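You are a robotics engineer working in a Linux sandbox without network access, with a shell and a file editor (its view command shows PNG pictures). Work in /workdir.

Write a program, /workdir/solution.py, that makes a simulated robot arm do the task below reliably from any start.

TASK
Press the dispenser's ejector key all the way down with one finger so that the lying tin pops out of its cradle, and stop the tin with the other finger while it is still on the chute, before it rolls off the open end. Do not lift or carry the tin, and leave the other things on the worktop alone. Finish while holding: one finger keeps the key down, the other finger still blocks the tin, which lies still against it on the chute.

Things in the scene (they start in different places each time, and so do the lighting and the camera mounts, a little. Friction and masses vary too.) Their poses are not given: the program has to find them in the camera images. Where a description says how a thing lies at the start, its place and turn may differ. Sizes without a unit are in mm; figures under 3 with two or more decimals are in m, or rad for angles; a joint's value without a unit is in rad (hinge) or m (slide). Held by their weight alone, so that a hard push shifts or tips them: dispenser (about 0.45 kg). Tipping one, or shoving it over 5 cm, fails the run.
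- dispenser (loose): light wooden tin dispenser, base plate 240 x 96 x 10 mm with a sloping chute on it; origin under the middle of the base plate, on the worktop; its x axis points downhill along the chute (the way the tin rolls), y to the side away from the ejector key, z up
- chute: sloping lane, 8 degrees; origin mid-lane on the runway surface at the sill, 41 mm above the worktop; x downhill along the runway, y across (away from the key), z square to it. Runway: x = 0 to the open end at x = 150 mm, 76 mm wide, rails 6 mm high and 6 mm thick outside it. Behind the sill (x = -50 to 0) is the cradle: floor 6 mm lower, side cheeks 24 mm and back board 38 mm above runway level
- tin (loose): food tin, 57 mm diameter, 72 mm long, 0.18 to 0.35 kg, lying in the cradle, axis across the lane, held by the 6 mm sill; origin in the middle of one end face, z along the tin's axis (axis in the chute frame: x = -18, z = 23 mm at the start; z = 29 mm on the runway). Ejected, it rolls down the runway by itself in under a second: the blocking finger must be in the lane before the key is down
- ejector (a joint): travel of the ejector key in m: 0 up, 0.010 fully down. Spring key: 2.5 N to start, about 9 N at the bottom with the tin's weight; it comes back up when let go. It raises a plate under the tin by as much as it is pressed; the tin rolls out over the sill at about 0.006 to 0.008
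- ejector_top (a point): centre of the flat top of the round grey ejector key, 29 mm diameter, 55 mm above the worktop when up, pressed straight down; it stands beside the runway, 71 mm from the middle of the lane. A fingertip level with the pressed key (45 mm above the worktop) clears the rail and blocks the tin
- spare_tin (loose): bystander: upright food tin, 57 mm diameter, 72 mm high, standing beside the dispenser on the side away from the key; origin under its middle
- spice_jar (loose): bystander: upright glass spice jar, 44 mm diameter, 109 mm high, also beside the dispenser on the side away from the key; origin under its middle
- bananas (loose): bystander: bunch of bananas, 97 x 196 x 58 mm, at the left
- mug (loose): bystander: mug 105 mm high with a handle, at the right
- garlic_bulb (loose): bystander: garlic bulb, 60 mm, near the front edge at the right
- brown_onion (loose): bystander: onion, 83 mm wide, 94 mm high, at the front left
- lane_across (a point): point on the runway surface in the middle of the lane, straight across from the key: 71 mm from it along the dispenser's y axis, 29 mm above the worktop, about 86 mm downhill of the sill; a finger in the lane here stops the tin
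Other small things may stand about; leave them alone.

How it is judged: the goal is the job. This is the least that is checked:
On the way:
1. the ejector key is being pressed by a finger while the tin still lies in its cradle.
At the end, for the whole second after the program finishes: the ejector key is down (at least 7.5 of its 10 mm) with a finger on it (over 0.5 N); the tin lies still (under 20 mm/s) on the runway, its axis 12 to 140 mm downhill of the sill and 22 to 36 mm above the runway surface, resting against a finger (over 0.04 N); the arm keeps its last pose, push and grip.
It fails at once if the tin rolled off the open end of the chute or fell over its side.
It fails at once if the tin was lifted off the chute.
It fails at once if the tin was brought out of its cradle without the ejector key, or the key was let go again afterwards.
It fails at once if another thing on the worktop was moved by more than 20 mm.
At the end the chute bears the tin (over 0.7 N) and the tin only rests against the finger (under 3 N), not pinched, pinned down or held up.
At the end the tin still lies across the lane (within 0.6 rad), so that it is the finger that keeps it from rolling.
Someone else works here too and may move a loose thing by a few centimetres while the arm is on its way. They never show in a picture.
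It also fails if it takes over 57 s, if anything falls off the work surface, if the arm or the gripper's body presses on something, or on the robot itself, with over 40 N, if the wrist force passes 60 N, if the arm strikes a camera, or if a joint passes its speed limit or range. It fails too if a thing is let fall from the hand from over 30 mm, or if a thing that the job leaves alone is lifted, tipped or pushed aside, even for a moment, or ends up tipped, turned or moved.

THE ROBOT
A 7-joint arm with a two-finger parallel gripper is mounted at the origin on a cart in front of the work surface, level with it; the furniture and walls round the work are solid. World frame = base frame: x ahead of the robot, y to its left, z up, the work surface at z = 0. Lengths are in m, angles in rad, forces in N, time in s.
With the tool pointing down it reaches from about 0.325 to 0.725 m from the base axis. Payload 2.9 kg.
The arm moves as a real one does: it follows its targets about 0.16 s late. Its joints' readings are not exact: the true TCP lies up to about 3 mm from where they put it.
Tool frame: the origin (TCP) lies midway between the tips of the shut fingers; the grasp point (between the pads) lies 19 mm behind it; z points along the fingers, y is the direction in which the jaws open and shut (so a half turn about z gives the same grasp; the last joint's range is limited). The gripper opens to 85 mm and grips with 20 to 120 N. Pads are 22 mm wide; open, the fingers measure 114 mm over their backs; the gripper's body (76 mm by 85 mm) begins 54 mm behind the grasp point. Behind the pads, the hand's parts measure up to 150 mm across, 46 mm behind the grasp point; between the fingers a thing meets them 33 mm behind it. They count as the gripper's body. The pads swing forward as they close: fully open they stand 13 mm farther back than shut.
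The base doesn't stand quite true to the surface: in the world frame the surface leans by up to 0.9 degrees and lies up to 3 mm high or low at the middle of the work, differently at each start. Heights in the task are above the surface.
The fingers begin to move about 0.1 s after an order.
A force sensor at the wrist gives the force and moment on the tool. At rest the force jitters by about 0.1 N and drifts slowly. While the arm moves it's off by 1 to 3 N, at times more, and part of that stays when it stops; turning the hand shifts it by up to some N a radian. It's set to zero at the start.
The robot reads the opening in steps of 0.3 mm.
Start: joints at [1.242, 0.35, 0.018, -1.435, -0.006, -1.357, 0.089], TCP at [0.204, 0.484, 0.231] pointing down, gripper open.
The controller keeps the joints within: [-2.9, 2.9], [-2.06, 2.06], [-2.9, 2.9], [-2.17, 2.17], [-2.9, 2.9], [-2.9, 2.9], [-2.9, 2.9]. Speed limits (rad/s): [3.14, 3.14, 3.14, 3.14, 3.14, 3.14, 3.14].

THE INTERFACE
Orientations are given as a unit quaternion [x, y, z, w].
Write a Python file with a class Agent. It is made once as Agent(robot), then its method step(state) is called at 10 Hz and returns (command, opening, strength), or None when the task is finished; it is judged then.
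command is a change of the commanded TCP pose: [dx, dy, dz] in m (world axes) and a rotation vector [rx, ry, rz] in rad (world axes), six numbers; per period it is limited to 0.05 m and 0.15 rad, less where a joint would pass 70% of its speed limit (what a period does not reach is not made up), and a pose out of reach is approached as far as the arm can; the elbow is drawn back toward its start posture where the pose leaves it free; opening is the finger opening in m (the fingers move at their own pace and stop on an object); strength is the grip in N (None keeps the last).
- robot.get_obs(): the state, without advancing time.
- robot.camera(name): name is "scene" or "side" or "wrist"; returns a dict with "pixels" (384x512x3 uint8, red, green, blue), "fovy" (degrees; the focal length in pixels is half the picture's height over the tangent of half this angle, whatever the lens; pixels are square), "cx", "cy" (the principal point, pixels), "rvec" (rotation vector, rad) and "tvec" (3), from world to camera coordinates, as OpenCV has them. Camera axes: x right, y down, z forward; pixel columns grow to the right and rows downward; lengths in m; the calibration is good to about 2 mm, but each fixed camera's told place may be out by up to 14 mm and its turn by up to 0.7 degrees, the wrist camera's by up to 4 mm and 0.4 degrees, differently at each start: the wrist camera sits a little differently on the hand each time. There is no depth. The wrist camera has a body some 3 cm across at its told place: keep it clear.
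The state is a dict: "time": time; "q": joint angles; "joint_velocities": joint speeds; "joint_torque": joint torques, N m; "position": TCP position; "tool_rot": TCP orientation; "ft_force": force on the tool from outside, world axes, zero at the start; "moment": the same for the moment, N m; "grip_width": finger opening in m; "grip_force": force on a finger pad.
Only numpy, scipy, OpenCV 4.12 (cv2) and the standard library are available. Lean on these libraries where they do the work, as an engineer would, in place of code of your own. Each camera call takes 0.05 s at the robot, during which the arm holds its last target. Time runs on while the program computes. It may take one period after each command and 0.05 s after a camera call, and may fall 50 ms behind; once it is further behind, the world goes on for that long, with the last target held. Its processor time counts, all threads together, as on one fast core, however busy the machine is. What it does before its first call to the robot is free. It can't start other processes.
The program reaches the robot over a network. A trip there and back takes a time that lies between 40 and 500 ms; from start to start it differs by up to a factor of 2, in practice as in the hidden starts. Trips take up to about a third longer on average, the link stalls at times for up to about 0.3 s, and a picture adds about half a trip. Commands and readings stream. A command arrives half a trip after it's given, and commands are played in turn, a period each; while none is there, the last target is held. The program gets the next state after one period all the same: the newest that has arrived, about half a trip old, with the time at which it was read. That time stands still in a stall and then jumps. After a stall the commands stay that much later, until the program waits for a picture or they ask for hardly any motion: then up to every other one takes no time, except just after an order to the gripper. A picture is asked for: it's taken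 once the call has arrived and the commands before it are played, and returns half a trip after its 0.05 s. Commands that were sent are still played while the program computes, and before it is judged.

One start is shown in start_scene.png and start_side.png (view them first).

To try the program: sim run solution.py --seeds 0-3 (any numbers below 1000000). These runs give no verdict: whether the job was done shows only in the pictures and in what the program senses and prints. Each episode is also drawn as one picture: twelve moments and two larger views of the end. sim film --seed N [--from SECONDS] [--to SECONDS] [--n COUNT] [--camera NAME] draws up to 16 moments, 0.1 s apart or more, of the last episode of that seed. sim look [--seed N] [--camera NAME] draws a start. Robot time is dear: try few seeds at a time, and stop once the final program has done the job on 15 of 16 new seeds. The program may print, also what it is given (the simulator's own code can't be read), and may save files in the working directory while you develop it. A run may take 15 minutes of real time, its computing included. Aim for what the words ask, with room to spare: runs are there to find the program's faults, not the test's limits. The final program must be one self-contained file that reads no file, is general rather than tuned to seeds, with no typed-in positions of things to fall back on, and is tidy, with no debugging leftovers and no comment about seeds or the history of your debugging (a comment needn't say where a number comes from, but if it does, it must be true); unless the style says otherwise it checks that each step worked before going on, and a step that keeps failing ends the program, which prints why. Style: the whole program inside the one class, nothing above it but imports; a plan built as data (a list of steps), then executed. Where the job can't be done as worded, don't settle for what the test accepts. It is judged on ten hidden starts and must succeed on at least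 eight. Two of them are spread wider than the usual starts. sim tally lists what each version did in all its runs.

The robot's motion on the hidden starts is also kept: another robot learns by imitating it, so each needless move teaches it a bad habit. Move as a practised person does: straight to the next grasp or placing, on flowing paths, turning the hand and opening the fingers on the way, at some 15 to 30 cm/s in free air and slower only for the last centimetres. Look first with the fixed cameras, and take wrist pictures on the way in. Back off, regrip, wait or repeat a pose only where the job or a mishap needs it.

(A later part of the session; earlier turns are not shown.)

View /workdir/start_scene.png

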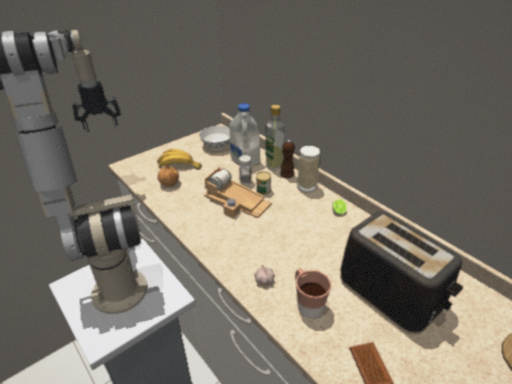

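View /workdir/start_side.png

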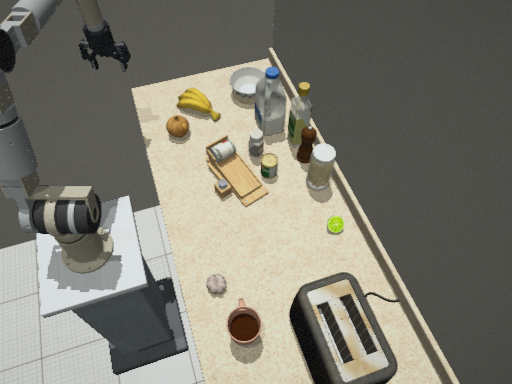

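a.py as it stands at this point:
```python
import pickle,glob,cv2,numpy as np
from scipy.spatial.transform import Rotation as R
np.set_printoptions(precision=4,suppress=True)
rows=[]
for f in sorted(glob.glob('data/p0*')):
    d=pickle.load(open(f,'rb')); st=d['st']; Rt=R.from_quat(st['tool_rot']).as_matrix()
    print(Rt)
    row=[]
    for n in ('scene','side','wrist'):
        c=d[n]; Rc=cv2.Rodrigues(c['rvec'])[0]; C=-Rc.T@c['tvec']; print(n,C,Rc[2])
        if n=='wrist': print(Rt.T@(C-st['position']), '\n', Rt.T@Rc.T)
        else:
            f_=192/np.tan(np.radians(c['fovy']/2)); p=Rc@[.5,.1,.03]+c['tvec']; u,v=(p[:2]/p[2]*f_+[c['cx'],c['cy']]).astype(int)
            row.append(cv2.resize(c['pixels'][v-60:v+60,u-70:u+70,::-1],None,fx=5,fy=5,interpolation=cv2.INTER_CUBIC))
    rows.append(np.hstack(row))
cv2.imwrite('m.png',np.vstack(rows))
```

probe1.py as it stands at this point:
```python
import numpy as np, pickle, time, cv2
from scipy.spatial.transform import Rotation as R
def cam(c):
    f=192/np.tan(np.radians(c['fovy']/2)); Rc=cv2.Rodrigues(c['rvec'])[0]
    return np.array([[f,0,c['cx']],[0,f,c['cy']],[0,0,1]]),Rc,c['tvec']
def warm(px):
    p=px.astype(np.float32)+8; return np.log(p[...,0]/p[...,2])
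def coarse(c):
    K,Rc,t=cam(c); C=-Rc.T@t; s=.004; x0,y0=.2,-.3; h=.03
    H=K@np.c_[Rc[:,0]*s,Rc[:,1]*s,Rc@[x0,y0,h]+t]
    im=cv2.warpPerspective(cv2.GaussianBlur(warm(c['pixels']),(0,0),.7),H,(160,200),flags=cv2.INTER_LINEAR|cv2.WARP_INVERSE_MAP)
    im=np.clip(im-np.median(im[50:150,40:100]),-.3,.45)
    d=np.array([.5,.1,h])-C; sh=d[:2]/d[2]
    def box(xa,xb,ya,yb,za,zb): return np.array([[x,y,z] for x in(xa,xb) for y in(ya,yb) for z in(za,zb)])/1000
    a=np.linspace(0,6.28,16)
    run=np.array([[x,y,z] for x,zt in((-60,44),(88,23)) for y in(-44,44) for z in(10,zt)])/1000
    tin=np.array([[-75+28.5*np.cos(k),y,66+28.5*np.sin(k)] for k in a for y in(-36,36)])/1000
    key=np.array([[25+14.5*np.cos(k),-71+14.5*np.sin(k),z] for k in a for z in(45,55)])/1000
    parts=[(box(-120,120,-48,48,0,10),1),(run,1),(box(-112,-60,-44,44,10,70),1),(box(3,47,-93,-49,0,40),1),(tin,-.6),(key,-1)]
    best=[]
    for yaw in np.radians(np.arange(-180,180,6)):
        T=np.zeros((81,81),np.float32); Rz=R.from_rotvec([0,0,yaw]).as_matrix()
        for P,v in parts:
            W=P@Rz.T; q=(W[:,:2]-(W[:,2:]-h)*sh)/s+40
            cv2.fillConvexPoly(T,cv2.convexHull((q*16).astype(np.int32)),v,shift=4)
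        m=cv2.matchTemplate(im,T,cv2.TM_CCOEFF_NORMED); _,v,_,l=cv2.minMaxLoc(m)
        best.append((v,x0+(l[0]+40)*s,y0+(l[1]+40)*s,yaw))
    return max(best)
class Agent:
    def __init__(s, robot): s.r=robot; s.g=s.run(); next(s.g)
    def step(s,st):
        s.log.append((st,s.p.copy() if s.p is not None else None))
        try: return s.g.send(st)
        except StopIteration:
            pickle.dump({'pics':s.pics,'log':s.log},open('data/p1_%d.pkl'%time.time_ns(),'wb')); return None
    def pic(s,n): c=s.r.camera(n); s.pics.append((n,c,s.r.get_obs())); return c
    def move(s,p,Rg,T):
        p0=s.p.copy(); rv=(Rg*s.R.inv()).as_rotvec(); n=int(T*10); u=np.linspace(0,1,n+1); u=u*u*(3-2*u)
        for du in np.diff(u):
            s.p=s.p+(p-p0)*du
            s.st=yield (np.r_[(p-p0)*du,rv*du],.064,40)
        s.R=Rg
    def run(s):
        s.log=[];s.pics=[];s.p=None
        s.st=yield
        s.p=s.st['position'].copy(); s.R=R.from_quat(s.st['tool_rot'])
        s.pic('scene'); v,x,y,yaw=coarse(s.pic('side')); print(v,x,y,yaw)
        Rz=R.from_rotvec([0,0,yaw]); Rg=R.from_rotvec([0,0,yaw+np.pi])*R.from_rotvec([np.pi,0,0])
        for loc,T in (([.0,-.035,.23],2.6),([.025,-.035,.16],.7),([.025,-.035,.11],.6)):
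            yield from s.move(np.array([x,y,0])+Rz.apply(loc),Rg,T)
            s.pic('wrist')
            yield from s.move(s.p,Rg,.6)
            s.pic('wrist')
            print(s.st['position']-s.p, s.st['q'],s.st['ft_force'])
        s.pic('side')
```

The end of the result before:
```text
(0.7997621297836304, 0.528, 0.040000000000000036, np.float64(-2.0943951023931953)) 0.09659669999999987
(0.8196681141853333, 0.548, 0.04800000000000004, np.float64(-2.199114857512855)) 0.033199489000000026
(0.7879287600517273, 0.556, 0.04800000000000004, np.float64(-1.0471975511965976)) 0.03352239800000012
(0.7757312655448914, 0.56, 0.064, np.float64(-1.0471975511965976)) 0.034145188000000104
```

```bash
cd /workdir; sim run probe1.py --seeds 0-2; cat > a.py <<'E'
import pickle,glob,cv2,numpy as np
rows=[]
for f in sorted(glob.glob('data/p1*')):
    d=pickle.load(open(f,'rb'))
    rows.append(np.hstack([d['pics'][i][1]['pixels'][...,::-1] for i in (3,5,7,8)]))
cv2.imwrite('m.png',np.vstack(rows))
E
python3 a.py
```

View /workdir/m.png

```text
seed 0: ran (9.34 s)
  peaks (forces smoothed over 0.04 s; joint_speed as a share of its limit): {'wrist_N': 1.34, 'joint_speed': 0.2}
  printed:
    0.7997621297836304 0.528 0.040000000000000036 -2.0943951023931953
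    [0.00228179 0.00490575 0.00171385] [ 0.35728942  0.34290338 -0.19858345 -1.45997595  0.07213311 -1.3429275
     -0.89894412] [ 0.28599347  0.01750642 -0.32856841]
    [0.00132195 0.00228373 0.00179881] [ 0.27980661  0.34905515 -0.14801362 -1.6372705   0.06168642 -1.15693452
     -0.93007374] [ 0.25991839 -0.1162028   0.2687246 ]
    [0.0013521  0.0018427  0.00208133] [ 0.24709379  0.39466577 -0.10644609 -1.7132016   0.05325053 -1.03332972
     -0.92444433] [ 0.10809036  0.09456354 -0.18679308]
seed 1: ran (10.11 s)
  peaks (forces smoothed over 0.04 s; joint_speed as a share of its limit): {'wrist_N': 1.08, 'joint_speed': 0.41}
  printed:
    0.7879287600517273 0.556 0.04800000000000004 -1.0471975511965976
    [ 0.00603343 -0.00092236  0.0002637 ] [ 0.21735016  0.3899653  -0.11426616 -1.39014745  0.04763528 -1.35824785
     -1.99011352] [ 0.63789382  0.54051352 -0.20635924]
    [ 0.00533431  0.00104224 -0.00027209] [ 0.14510335  0.45480123 -0.06908823 -1.48215215  0.03798776 -1.20105809
     -2.02441106] [0.51813291 0.47984074 0.02442264]
    [ 0.00537864 -0.00258599  0.00018563] [ 0.12086533  0.49731613 -0.04192821 -1.55522452  0.02575064 -1.08446072
     -2.01670043] [0.51935686 0.1882946  0.36712983]
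seed 2: ran (10.08 s)
  peaks (forces smoothed over 0.04 s; joint_speed as a share of its limit): {'wrist_N': 1.31, 'joint_speed': 0.22}
  printed:
    0.8146176338195801 0.548 0.05199999999999999 -1.9896753472735358
    [ 0.00076296  0.00156175 -0.00047342] [ 0.3391909   0.38066885 -0.17142169 -1.41211709  0.0627707  -1.35459435
     -0.99097225] [ 0.16669872 -0.24408758  0.17210138]
    [-1.58263287e-04 -5.83694309e-05 -6.11279416e-04] [ 0.26526503  0.39102483 -0.12406709 -1.58336886  0.05148732 -1.1711064
     -1.02198629] [-0.18868546  0.01142116  0.14844621]
    [-8.90778920e-05 -6.68525174e-04 -2.32738481e-04] [ 0.23707179  0.43552677 -0.08648726 -1.6578758   0.04025779 -1.05026374
     -1.01422673] [-0.13576818 -0.14691614  0.04846179]
seed 0 drawn, picture: /workdir/pics/film_5_0.png
seed 1 drawn, picture: /workdir/pics/film_5_1.png
seed 2 drawn, picture: /workdir/pics/film_5_2.png
3 run
```

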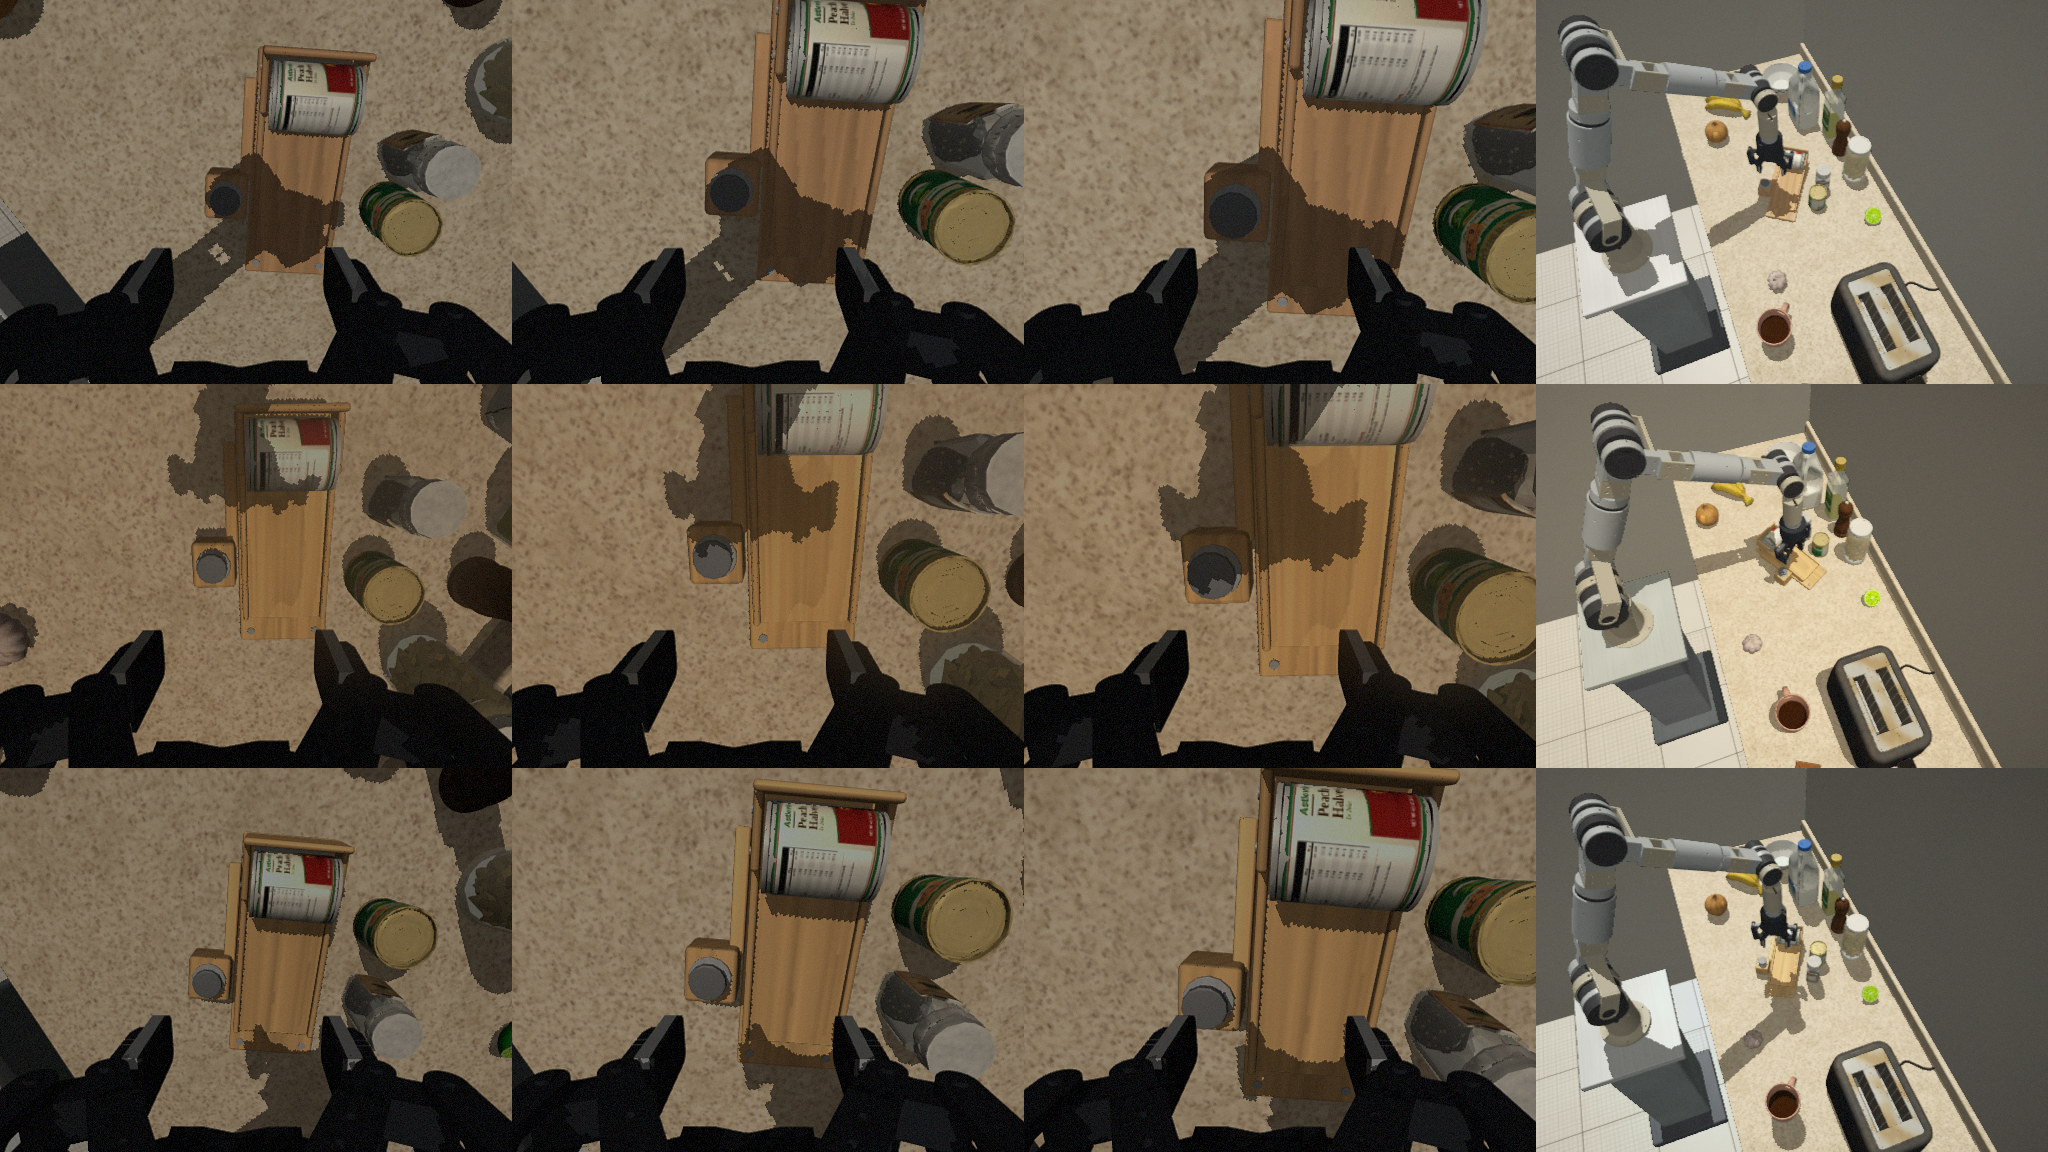

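```bash
cd /workdir; cat > a.py <<'E'
import pickle,glob,cv2,numpy as np
rows=[]
for f in sorted(glob.glob('data/p1*')):
    d=pickle.load(open(f,'rb')); r=[]
    for i in (3,7):
        p=cv2.GaussianBlur(d['pics'][i][1]['pixels'].astype(np.float32),(0,0),1)+2
        for w in (np.log(p[...,0]/p[...,2]),2.2*np.log(p[...,0]/p[...,1])):
            r.append(cv2.applyColorMap(np.clip((w+.1)*200,0,255).astype(np.uint8),cv2.COLORMAP_TURBO))
    rows.append(np.hstack(r))
cv2.imwrite('m.png',np.vstack(rows))
cv2.imwrite('m2.png',np.hstack([cv2.resize(cv2.convertScaleAbs(pickle.load(open(f,'rb'))['pics'][5][1]['pixels'][:330,150:410,::-1],alpha=1.5),None,fx=3.5,fy=3.5,interpolation=cv2.INTER_CUBIC) for f in sorted(glob.glob('data/p1*'))[1:]]))
E
python3 a.py
```

View /workdir/m.png

View /workdir/m2.png

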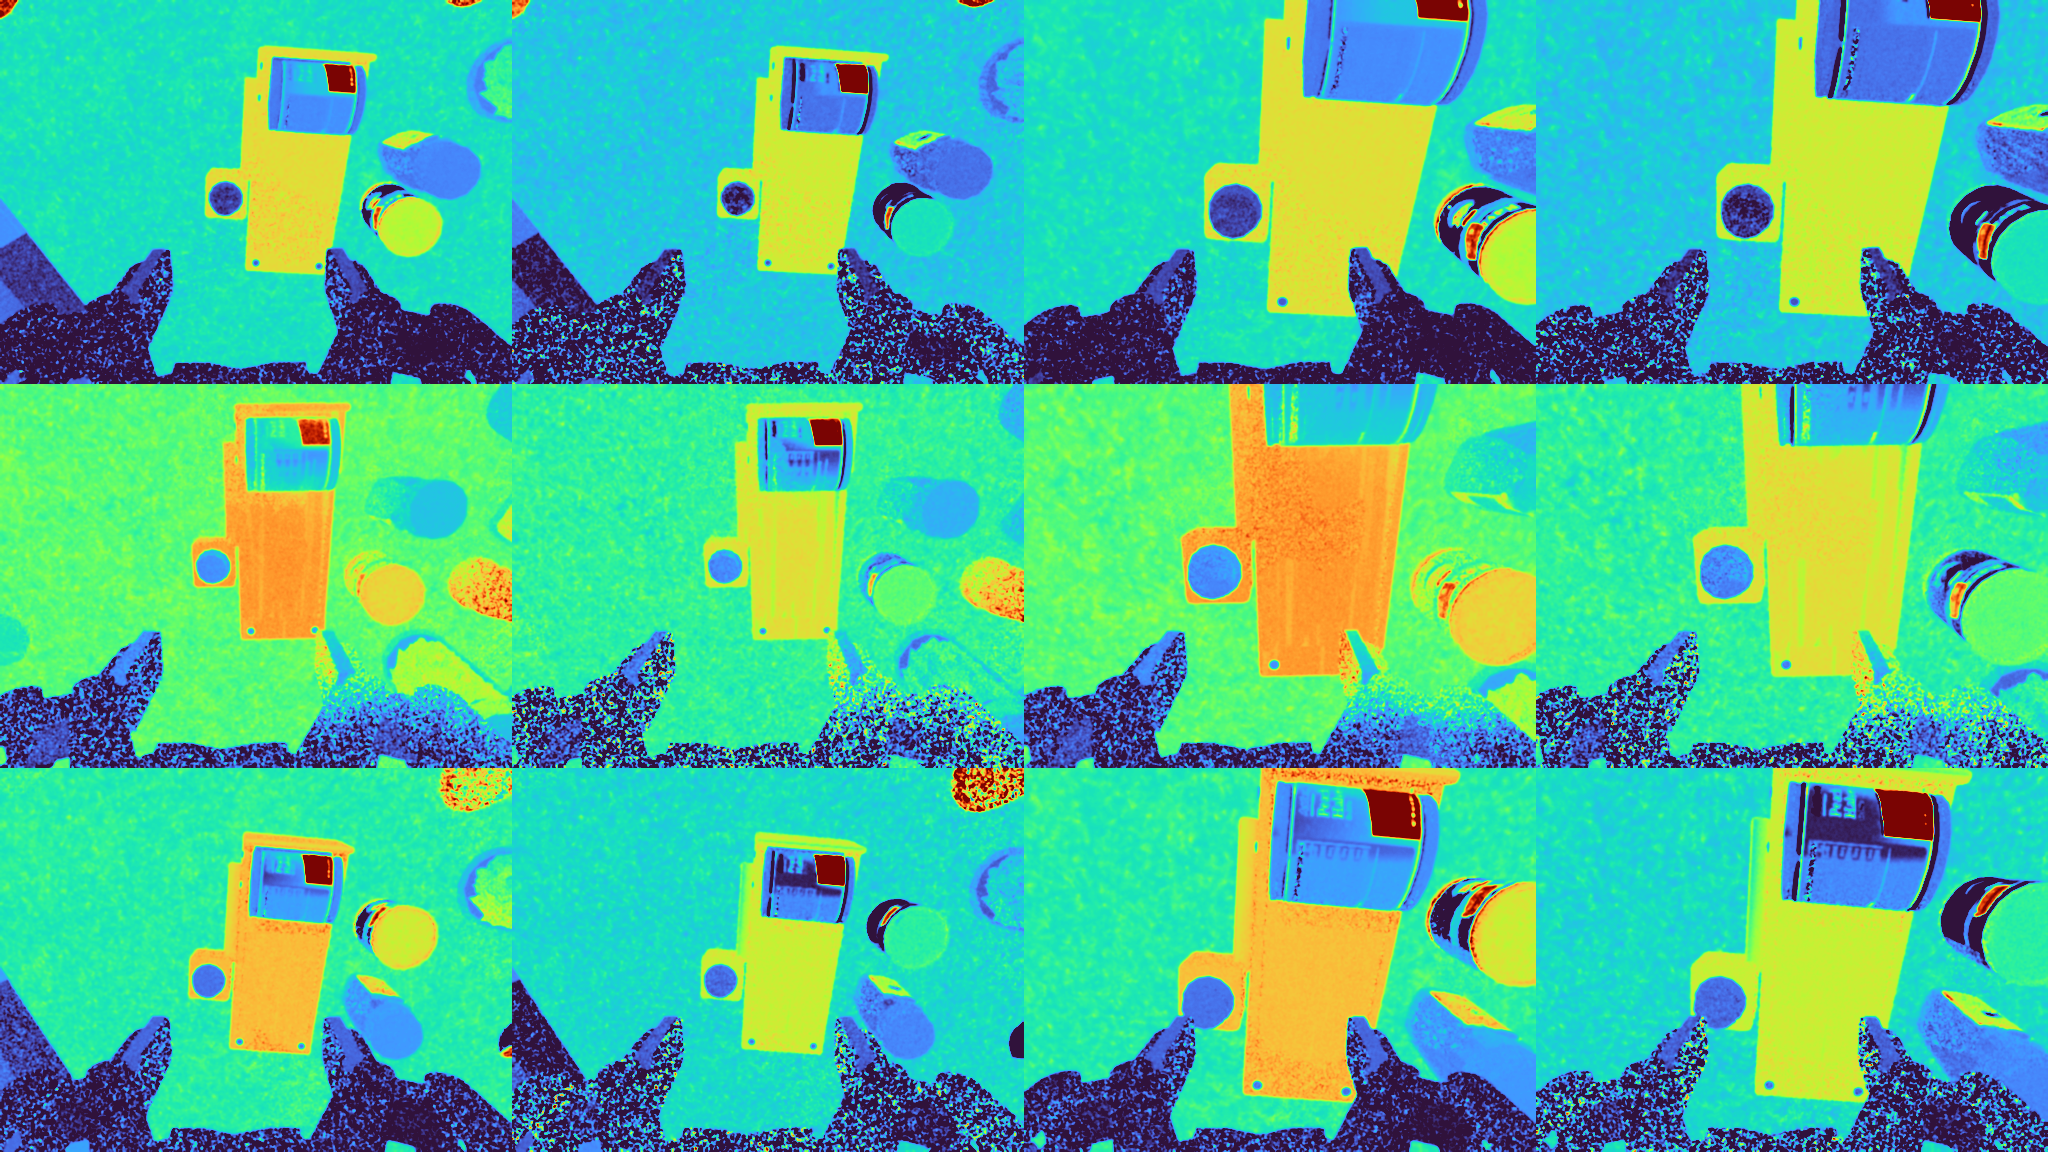

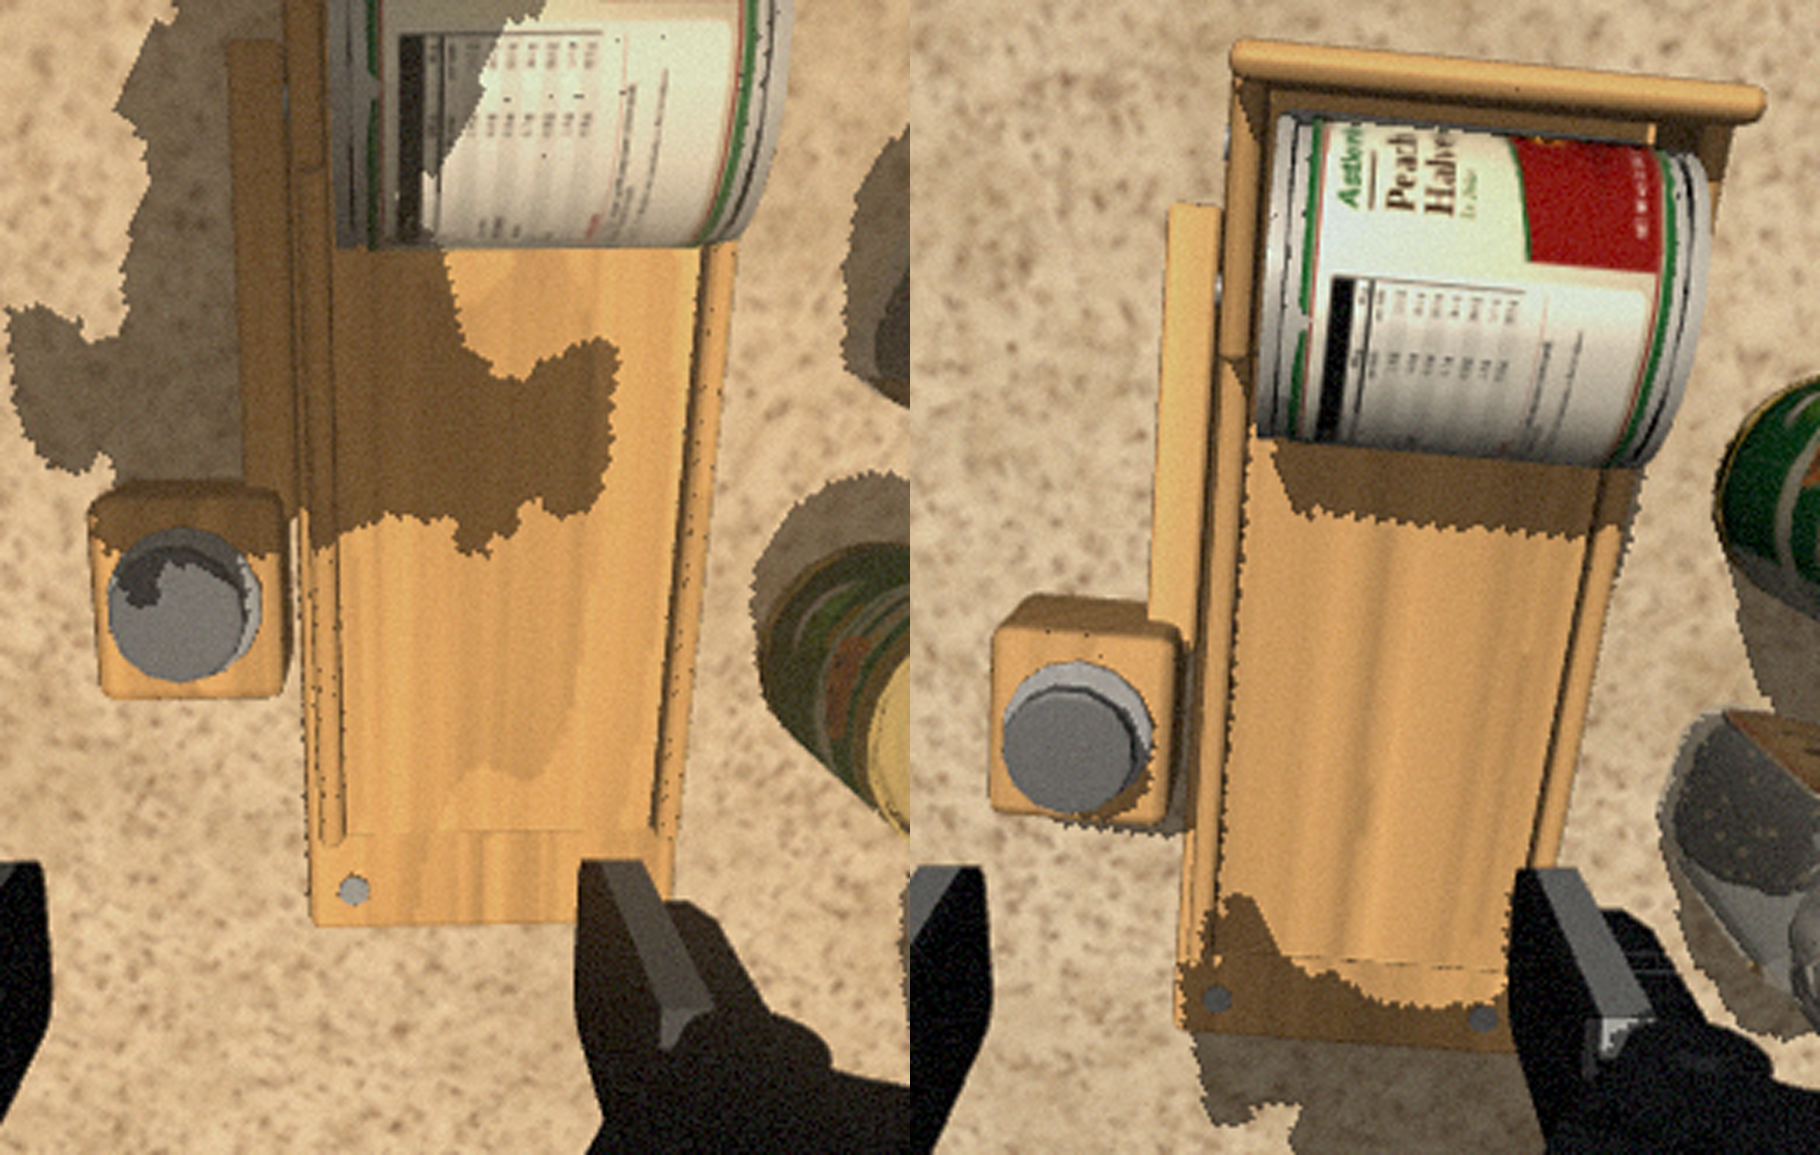

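```bash
cd /workdir; cat > geo.py <<'E'
import pickle,glob,cv2,numpy as np
from probe1 import cam,coarse,R
from scipy.optimize import least_squares
from scipy.ndimage import map_coordinates
np.set_printoptions(precision=2,suppress=True,linewidth=150)
G=dict(xs=-60,xk=25,hw=20,hh=42,cr=16,lx=-80,ly=-58,lz=20,bx=-56,bw=45,rw=44,tx=-18)
def box(xa,xb,ya,yb,za,zb): return np.array([[x,y,z] for x in(xa,xb) for y in(ya,yb) for z in(za,zb)],float)
def parts(g):
    ch=lambda P:R.from_rotvec([0,np.radians(8),0]).apply(P)+[g['xs'],0,41]
    a=np.linspace(0,2*np.pi,20,endpoint=False)
    tin=ch(np.array([[g['tx']+28.5*np.cos(k),y,23+28.5*np.sin(k)] for k in a for y in(-36,36)]))
    key=np.array([[g['xk']+r*np.cos(k),-71+r*np.sin(k),z] for k in a for r,z in((g['cr'],g['hh']+1),(14.5,55))])
    return [(P/1000,v) for P,v in [(box(-120,120,-48,48,0,10),1),(box(g['lx'],g['xk'],g['ly'],-48,5,g['lz']),1),
      (ch(box(-50,150,-g['rw'],g['rw'],-10,5)),1),(ch(box(g['bx'],0,-g['rw'],g['rw'],-10,23)),1),(ch(box(g['bx'],-50,-g['bw'],g['bw'],-10,38)),1),
      (box(g['xk']-g['hw'],g['xk']+g['hw'],-71-g['hw'],-71+g['hw'],0,g['hh']),1),(tin,-1),(key,-1)]]
def proj(c,pose,P):
    K,Rc,t=cam(c); W=R.from_rotvec([0,0,pose[3]]).apply(P)+pose[:3]; q=(W@Rc.T+t)@K.T; return q[:,:2]/q[:,2:]
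def chroma(c):
    p=cv2.GaussianBlur(c['pixels'].astype(np.float32),(0,0),1)+2; return np.log(p[...,0]/p[...,2])
def match(c,w,pose,g,rng):
    lab=np.zeros((384,512),np.float32); S=[]
    for k,(P,v) in enumerate(parts(g)):
        q=proj(c,pose,P); h=cv2.convexHull(q.astype(np.float32),returnPoints=False)[:,0]
        cv2.fillConvexPoly(lab,np.round(q[h]*16).astype(np.int32),v,shift=4)
        for i,j in zip(h,np.roll(h,-1)):
            d=q[j]-q[i]; L=np.linalg.norm(d); n=max(1,int(L/5))
            for u in (np.arange(n)+.5)/n: S.append((k,i,j,u,d[1]/L,-d[0]/L,v))
    S=np.array(S); q=proj(c,pose,pts(S,g)); N=S[:,4:6]
    sm=lambda im,x,o=1:map_coordinates(im,[x[...,1],x[...,0]],order=o,mode='nearest')
    a,b=sm(lab,q-2*N,0),sm(lab,q+2*N,0)
    ok=(a==S[:,6])&(a!=b)&(q[:,1]>5)&(q[:,0]>5)&(q[:,0]<506)&((q[:,1]<238)|((q[:,0]>190)&(q[:,0]<305)&(q[:,1]<350)))
    S,q,N,sg=S[ok],q[ok],N[ok],np.sign(a-b)[ok]
    o=np.arange(-rng,rng+.1,.25); X=q[:,None]+o[None,:,None]*N[:,None]
    gr=(sm(w,X-N[:,None])-sm(w,X+N[:,None]))*sg[:,None]; i=gr.argmax(1); ok=gr.max(1)>.1
    return S[ok],X[np.arange(len(X)),i][ok]
def pts(S,g):
    Ps=[p for p,_ in parts(g)]; off=np.cumsum([0]+[len(p) for p in Ps]); A=np.vstack(Ps); k=off[S[:,0].astype(int)]
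    return A[k+S[:,1].astype(int)]*(1-S[:,3:4])+A[k+S[:,2].astype(int)]*S[:,3:4]
def res(c,pose,g,S,X): return ((proj(c,pose,pts(S,g))-X)*S[:,4:6]).sum(1)
def fit(c,pose,g):
    w=chroma(c)
    for rng in(30,20,10,5,3):
        S,X=match(c,w,pose,g,rng); pose=least_squares(lambda p:res(c,p,g,S,X),pose,loss='cauchy',f_scale=rng/4,x_scale=[1,1,1,10]).x
    return pose
if __name__=='__main__':
    V=[]
    for f in sorted(glob.glob('data/p1*')):
        d=pickle.load(open(f,'rb')); v,x,y,yaw=coarse(d['pics'][1][1]); p=np.array([x,y,0,yaw]); print(p*1000)
        for i in range(2,8):
            c=d['pics'][i][1]; p=fit(c,p,G); print(i,p*1000)
            if i%2: V.append([c,p])
    names=[k for k in G]; g=dict(G)
    for it in range(3):
        M=[match(c,chroma(c),p,g,5) for c,p in V]
        def F(z):
            gg=dict(zip(names,z)); return np.concatenate([res(c,z[len(names)+4*i:][:4]/1000,gg,*M[i]) for i,(c,p) in enumerate(V)]+[(z[:len(names)]-list(G.values()))*.1])
        r=least_squares(F,np.r_[list(g.values()),np.concatenate([p*1000 for c,p in V])],loss='cauchy',max_nfev=15); g=dict(zip(names,r.x))
        for i in range(len(V)): V[i][1]=r.x[len(names)+4*i:][:4]/1000
        print({k:round(float(v),1) for k,v in g.items()},np.median(abs(r.fun)))
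    ims=[]
    for c,p in V:
        print(p*1000); im=cv2.resize(cv2.convertScaleAbs(c['pixels'][...,::-1],alpha=1.4),None,fx=2,fy=2); S,X=match(c,chroma(c),p,g,3)
        for q in proj(c,p,pts(S,g)): cv2.circle(im,tuple(np.round(q*2+.5).astype(int)),1,(0,255,0),-1)
        ims.append(im[:660,300:960])
    cv2.imwrite('m.png',np.vstack([np.hstack(ims[i:i+3]) for i in(0,6)]))
E
python3 geo.py
```

View /workdir/m.png

```text
[  528.     40.      0.  -2094.4]
2 [  537.72    32.72     0.86 -2160.97]
3 [  537.74    32.87     1.17 -2161.28]
4 [  538.07    31.91     0.94 -2162.91]
5 [  537.84    31.15     0.38 -2165.44]
6 [  538.01    30.68     0.83 -2167.07]
7 [  538.01    30.47     0.59 -2166.74]
[  556.     48.      0.  -1047.2]
2 [  553.74    58.97    -2.22 -1043.08]
3 [  553.8     58.85    -2.15 -1042.8 ]
4 [  554.38    58.06    -2.91 -1044.71]
5 [  554.3     58.06    -2.82 -1044.43]
6 [  554.35    57.7     -2.86 -1044.81]
7 [  554.28    57.68    -2.89 -1045.56]
[  548.      52.       0.   -1989.68]
2 [  534.74    32.95    -3.83 -2072.83]
3 [  534.56    33.26    -3.39 -2073.15]
4 [  534.56    32.41    -4.16 -2074.4 ]
5 [  534.42    32.06    -3.74 -2074.59]
6 [  534.06    31.34    -3.47 -2074.61]
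7 [  533.98    31.23    -3.48 -2075.34]
{'xs': -56.0, 'xk': 26.7, 'hw': 20.4, 'hh': 42.3, 'cr': 16.7, 'lx': -80.8, 'ly': -59.6, 'lz': 20.6, 'bx': -57.4, 'bw': 43.2, 'rw': 43.1, 'tx': -19.2} 0.3676980263230361
{'xs': -55.8, 'xk': 26.7, 'hw': 20.4, 'hh': 42.3, 'cr': 16.7, 'lx': -85.6, 'ly': -59.6, 'lz': 21.4, 'bx': -57.8, 'bw': 43.0, 'rw': 43.0, 'tx': -19.5} 0.35654074668240965
{'xs': -55.7, 'xk': 26.7, 'hw': 20.4, 'hh': 42.3, 'cr': 16.7, 'lx': -87.8, 'ly': -59.5, 'lz': 22.5, 'bx': -57.7, 'bw': 43.2, 'rw': 43.0, 'tx': -19.5} 0.31094947405338946
[  539.18    34.41     3.32 -2161.92]
[  539.58    33.28     2.99 -2164.64]
[  539.72    32.74     2.86 -2166.12]
[  553.08    60.75    -0.3  -1040.85]
[  553.28    60.26    -0.78 -1041.22]
[  553.22    59.98    -0.86 -1041.85]
[  536.      35.17    -1.07 -2070.58]
[  535.7     33.77    -2.32 -2073.9 ]
[  535.51    33.49    -2.28 -2075.27]
```

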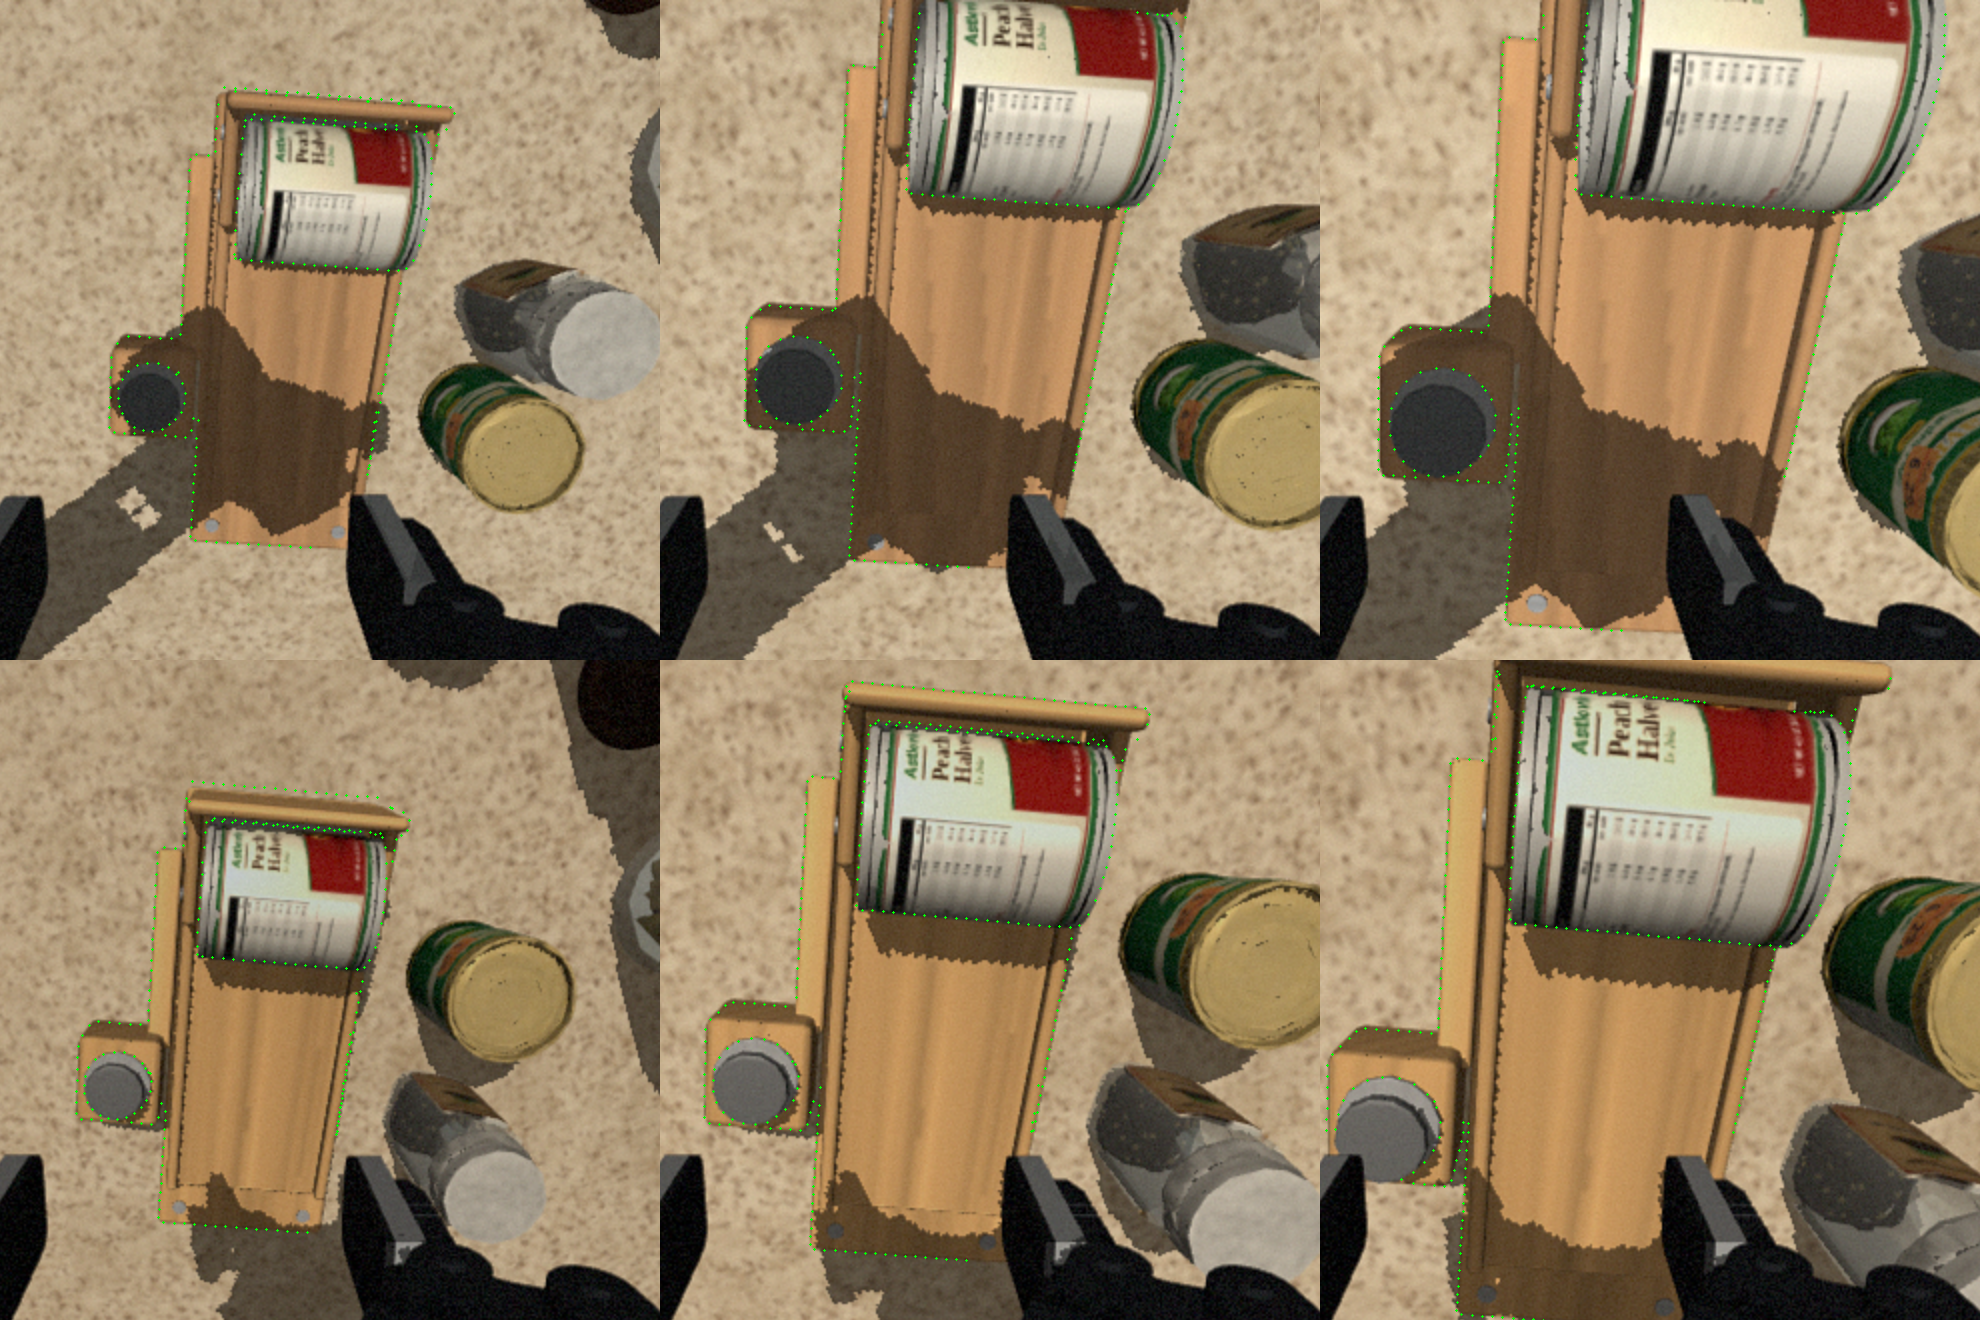

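```bash
cd /workdir; python3 - <<'E'
s=open('probe1.py').read()
g=open('geo.py').read().split("if __name__")[0].replace("from probe1 import cam,coarse,R\n","")
g=g.replace("G=dict(xs=-60,xk=25,hw=20,hh=42,cr=16,lx=-80,ly=-58,lz=20,bx=-56,bw=45,rw=44,tx=-18)","G=dict(xs=-56,xk=26.7,hw=20.4,hh=42.3,cr=16.7,lx=-88,ly=-59.5,lz=22,bx=-57.5,bw=43.2,rw=43,tx=-19.3)")
s=s.split("        for loc,T in")[0].replace('p1_','p2_')+'''        yield from s.move(np.array([x,y,0])+Rz.apply([.025,-.035,.125]),Rg,2.8)
        p=fit(s.pic('wrist'),np.array([x,y,0,yaw]),G); print(p*1000)
        Rz=R.from_rotvec([0,0,p[3]]); Rg=R.from_rotvec([0,0,p[3]+np.pi])*R.from_rotvec([np.pi,0,0])
        yield from s.move(s.p,s.R,.4)
        off=s.st['position']-s.p
        tgt=p[:3]+Rz.apply([.0267,-.0355,.062])
        yield from s.move(tgt-off,Rg,1.)
        s.pic('wrist'); print(tgt*1000)
        for i in range(70):
            s.p=s.p+[0,0,-.0006]
            s.st=yield (np.r_[0,0,-.0006,0,0,0],.064,40)
            if s.st['ft_force'][2]>17: break
        yield from s.move(s.p,Rg,1.2)
        s.pic('wrist'); s.pic('side')
        for st,c in s.log[-75:]: print('%.2f'%st['time'],c*1000,st['position']*1000,st['ft_force'],'%.1f'%(st['grip_width']*1000))
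'''
open('probe2.py','w').write(s+g)
E
sim run probe2.py --seeds 3
```

```text
seed 3: ran (13.26 s, 0.1 s of it while the program computed)
  peaks (forces smoothed over 0.04 s; joint_speed as a share of its limit): {'wrist_N': 31.12, 'joint_speed': 0.34}
  printed:
    0.7706037759780884 0.548 0.0 -1.4660765716752369
    [  542.76    11.21    -2.13 -1482.75]
    [509.74 -18.51  59.87]
    3.75 [515.8  -28.52 125.  ] [517.17 -29.12 128.11] [-0.29  0.07 -0.37] 63.9
    3.84 [515.8  -28.52 125.  ] [517.34 -29.14 127.97] [-0.29  0.02 -0.31] 63.9
    3.94 [515.8  -28.52 125.  ] [517.64 -29.42 127.77] [-0.32  0.15 -0.28] 63.9
    4.04 [515.58 -28.22 123.1 ] [517.97 -29.52 127.53] [-0.09 -0.06 -0.27] 63.9
    4.12 [514.98 -27.39 117.94] [518.25 -29.62 127.32] [-0.27 -0.01 -0.2 ] 63.9
    4.25 [514.1  -26.16 110.33] [518.07 -29.51 126.45] [-0.26 -0.07  0.04] 63.9
    4.35 [513.03 -24.68 101.1 ] [517.43 -29.07 123.48] [-0.31 -0.49 -0.28] 63.9
    4.45 [511.86 -23.06  91.05] [516.84 -28.15 119.38] [-0.44 -0.16  0.25] 63.9
    4.54 [510.69 -21.45  81.  ] [516.36 -27.06 113.79] [-0.34  0.19  0.04] 63.9
    4.64 [509.62 -19.97  71.77] [514.98 -25.51 104.19] [-0.54  0.58 -0.13] 63.9
    4.73 [508.73 -18.74  64.16] [513.7  -24.27  94.62] [ 0.06  0.15 -0.58] 63.9
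    4.84 [508.14 -17.91  59.  ] [512.28 -22.85  83.63] [-0.22  0.39 -1.03] 63.9
    4.94 [507.91 -17.61  57.1 ] [511.11 -21.51  74.67] [-0.61 -0.1  -0.84] 63.9
    5.30 [507.91 -17.61  56.5 ] [509.54 -18.38  60.84] [-0.06  0.13 -0.64] 63.9
    5.40 [507.91 -17.61  55.9 ] [509.54 -18.58  60.46] [-0.04  0.03 -0.32] 63.9
    5.50 [507.91 -17.61  55.3 ] [509.49 -18.68  60.02] [-0.07 -0.08 -0.5 ] 63.9
    5.60 [507.91 -17.61  54.7 ] [509.45 -18.8   59.45] [ 0.07 -0.05 -0.4 ] 63.9
    5.70 [507.91 -17.61  54.1 ] [509.42 -18.9   58.86] [ 0.01  0.12 -0.31] 63.9
    5.78 [507.91 -17.61  53.5 ] [509.38 -18.89  58.36] [ 0.22 -0.17 -0.34] 63.9
    5.89 [507.91 -17.61  52.9 ] [509.39 -18.98  57.74] [ 0.03  0.14 -0.37] 63.9
    6.01 [507.91 -17.61  52.3 ] [509.35 -18.92  57.02] [-0.05  0.   -0.48] 63.9
    6.11 [507.91 -17.61  51.7 ] [509.35 -18.93  56.43] [ 0.06  0.08 -0.18] 63.9
    6.19 [507.91 -17.61  51.1 ] [509.38 -18.92  55.92] [ 0.18  0.11 -0.14] 63.9
    6.30 [507.91 -17.61  50.5 ] [509.38 -18.88  55.28] [ 0.03 -0.05 -0.08] 63.9
    6.40 [507.91 -17.61  49.9 ] [509.36 -18.91  54.66] [ 0.16  0.18 -0.32] 63.9
    6.50 [507.91 -17.61  49.3 ] [509.39 -18.89  54.09] [-0.05  0.11 -0.13] 63.9
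    6.60 [507.91 -17.61  48.7 ] [509.36 -18.89  53.48] [-0.03  0.14  0.17] 63.9
    6.70 [507.91 -17.61  48.1 ] [509.39 -18.93  52.9 ] [-0.11  0.2   0.06] 63.9
    6.80 [507.91 -17.61  47.5 ] [509.38 -18.9   52.28] [-0.1  -0.05 -0.09] 63.9
    6.90 [507.91 -17.61  46.9 ] [509.37 -18.93  51.69] [-0.13  0.01 -0.29] 63.9
    7.00 [507.91 -17.61  46.3 ] [509.38 -18.91  51.11] [-0.08 -0.08 -0.13] 63.9
    7.11 [507.91 -17.61  45.7 ] [509.4  -18.9   50.44] [-0.13 -0.13 -0.18] 63.9
    7.20 [507.91 -17.61  45.1 ] [509.36 -18.89  49.87] [-0.15 -0.16 -0.2 ] 63.9
    7.29 [507.91 -17.61  44.5 ] [509.36 -18.92  49.31] [-0.27 -0.33 -0.34] 63.9
    7.32 [507.91 -17.61  43.9 ] [509.39 -18.92  49.19] [-0.26 -0.17 -0.33] 63.9
    7.49 [507.91 -17.61  43.3 ] [509.36 -18.87  48.12] [-0.18 -0.3  -0.38] 63.9
    7.59 [507.91 -17.61  42.7 ] [509.37 -18.9   47.62] [-0.17 -0.34 -0.35] 63.9
    7.70 [507.91 -17.61  42.1 ] [509.38 -18.92  47.05] [-0.12 -0.28 -0.28] 63.9
    7.80 [507.91 -17.61  41.5 ] [509.36 -18.87  46.46] [-0.17 -0.43 -0.32] 63.9
    7.88 [507.91 -17.61  40.9 ] [509.37 -18.88  45.98] [-0.06 -0.25 -0.14] 63.9
    7.99 [507.91 -17.61  40.3 ] [509.41 -18.87  45.34] [-0.16 -0.12 -0.32] 63.9
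    8.10 [507.91 -17.61  39.7 ] [509.37 -18.95  44.69] [-0.03 -0.18 -0.33] 63.9
    8.20 [507.91 -17.61  39.1 ] [509.36 -18.94  44.31] [-0.17 -0.06  1.67] 63.9
    8.30 [507.91 -17.61  38.5 ] [509.35 -18.95  44.19] [0.13 0.05 4.84] 63.9
    8.40 [507.91 -17.61  37.9 ] [509.34 -18.93  43.58] [ 0.25 -0.37  4.77] 63.9
    8.50 [507.91 -17.61  37.3 ] [509.35 -18.91  42.94] [ 0.19 -0.13  4.82] 63.9
    8.61 [507.91 -17.61  36.7 ] [509.37 -18.9   42.34] [ 0.35 -0.    4.75] 63.9
    8.70 [507.91 -17.61  36.1 ] [509.36 -18.92  41.8 ] [0.21 0.1  4.99] 63.9
    8.80 [507.91 -17.61  35.5 ] [509.35 -18.93  41.21] [0.13 0.24 5.17] 63.9
    8.90 [507.91 -17.61  34.9 ] [509.38 -18.92  40.63] [0.22 0.1  5.1 ] 63.9
    9.00 [507.91 -17.61  34.3 ] [509.39 -18.91  40.03] [0.49 0.07 5.2 ] 64.2
    9.10 [507.91 -17.61  33.7 ] [509.4  -18.89  39.43] [0.43 0.29 5.26] 64.2
    9.20 [507.91 -17.61  33.1 ] [509.39 -18.91  38.83] [0.22 0.09 5.08] 63.9
    9.30 [507.91 -17.61  32.5 ] [509.4  -18.93  38.21] [0.15 0.03 4.85] 63.9
    9.40 [507.91 -17.61  31.9 ] [509.4 -18.9  37.4] [ 0.19 -0.09  4.27] 63.9
    9.50 [507.91 -17.61  31.3 ] [509.4  -18.89  36.66] [ 0.43 -0.23  4.71] 63.9
    9.60 [507.91 -17.61  30.7 ] [509.49 -19.83  35.93] [ 0.52 -0.04  5.26] 63.9
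    9.70 [507.91 -17.61  30.1 ] [509.5  -19.84  35.5 ] [-0.13 -0.04  6.2 ] 64.2
    9.80 [507.91 -17.61  29.5 ] [509.5  -19.84  35.01] [ 0.04 -0.55  6.54] 64.2
    9.90 [507.91 -17.61  28.9 ] [509.51 -19.82  34.46] [ 0.09 -0.78  6.82] 64.2
    9.99 [507.91 -17.61  28.3 ] [509.51 -19.84  34.17] [-0.49 -0.26  9.72] 64.2
    10.10 [507.91 -17.61  27.7 ] [509.52 -19.86  34.09] [-1.37  0.38 14.29] 64.2
    10.20 [507.91 -17.61  27.1 ] [509.53 -19.86  34.  ] [-2.36  0.73 18.04] 64.2
    10.30 [507.91 -17.61  27.1 ] [509.54 -19.85  33.94] [-3.25  0.24 21.67] 64.2
    10.40 [507.91 -17.61  27.1 ] [509.57 -19.82  33.88] [-4.1   0.5  25.21] 64.2
    10.50 [507.91 -17.61  27.1 ] [509.56 -19.8   33.84] [-4.69  0.53 27.58] 64.2
    10.59 [507.91 -17.61  27.1 ] [509.55 -19.82  33.81] [-4.94  0.67 28.21] 64.2
    10.71 [507.91 -17.61  27.1 ] [509.55 -19.83  33.79] [-5.06  0.64 29.04] 64.2
    10.80 [507.91 -17.61  27.1 ] [509.58 -19.81  33.81] [-5.21  0.79 29.22] 64.2
    10.89 [507.91 -17.61  27.1 ] [509.54 -19.73  33.78] [-5.27  0.76 29.03] 64.2
    11.00 [507.91 -17.61  27.1 ] [509.55 -19.67  33.79] [-5.22  0.69 28.67] 64.2
    11.08 [507.91 -17.61  27.1 ] [509.54 -19.65  33.76] [-5.36  0.72 28.28] 64.2
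    11.21 [507.91 -17.61  27.1 ] [509.56 -19.55  33.75] [-5.41  0.64 28.51] 64.2
    11.31 [507.91 -17.61  27.1 ] [509.56 -19.56  33.75] [-5.58  0.7  28.93] 64.2
    11.40 [507.91 -17.61  27.1 ] [509.56 -19.55  33.74] [-5.68  0.76 29.34] 64.2
seed 3 drawn, picture: /workdir/pics/film_6_3.png
1 run
```

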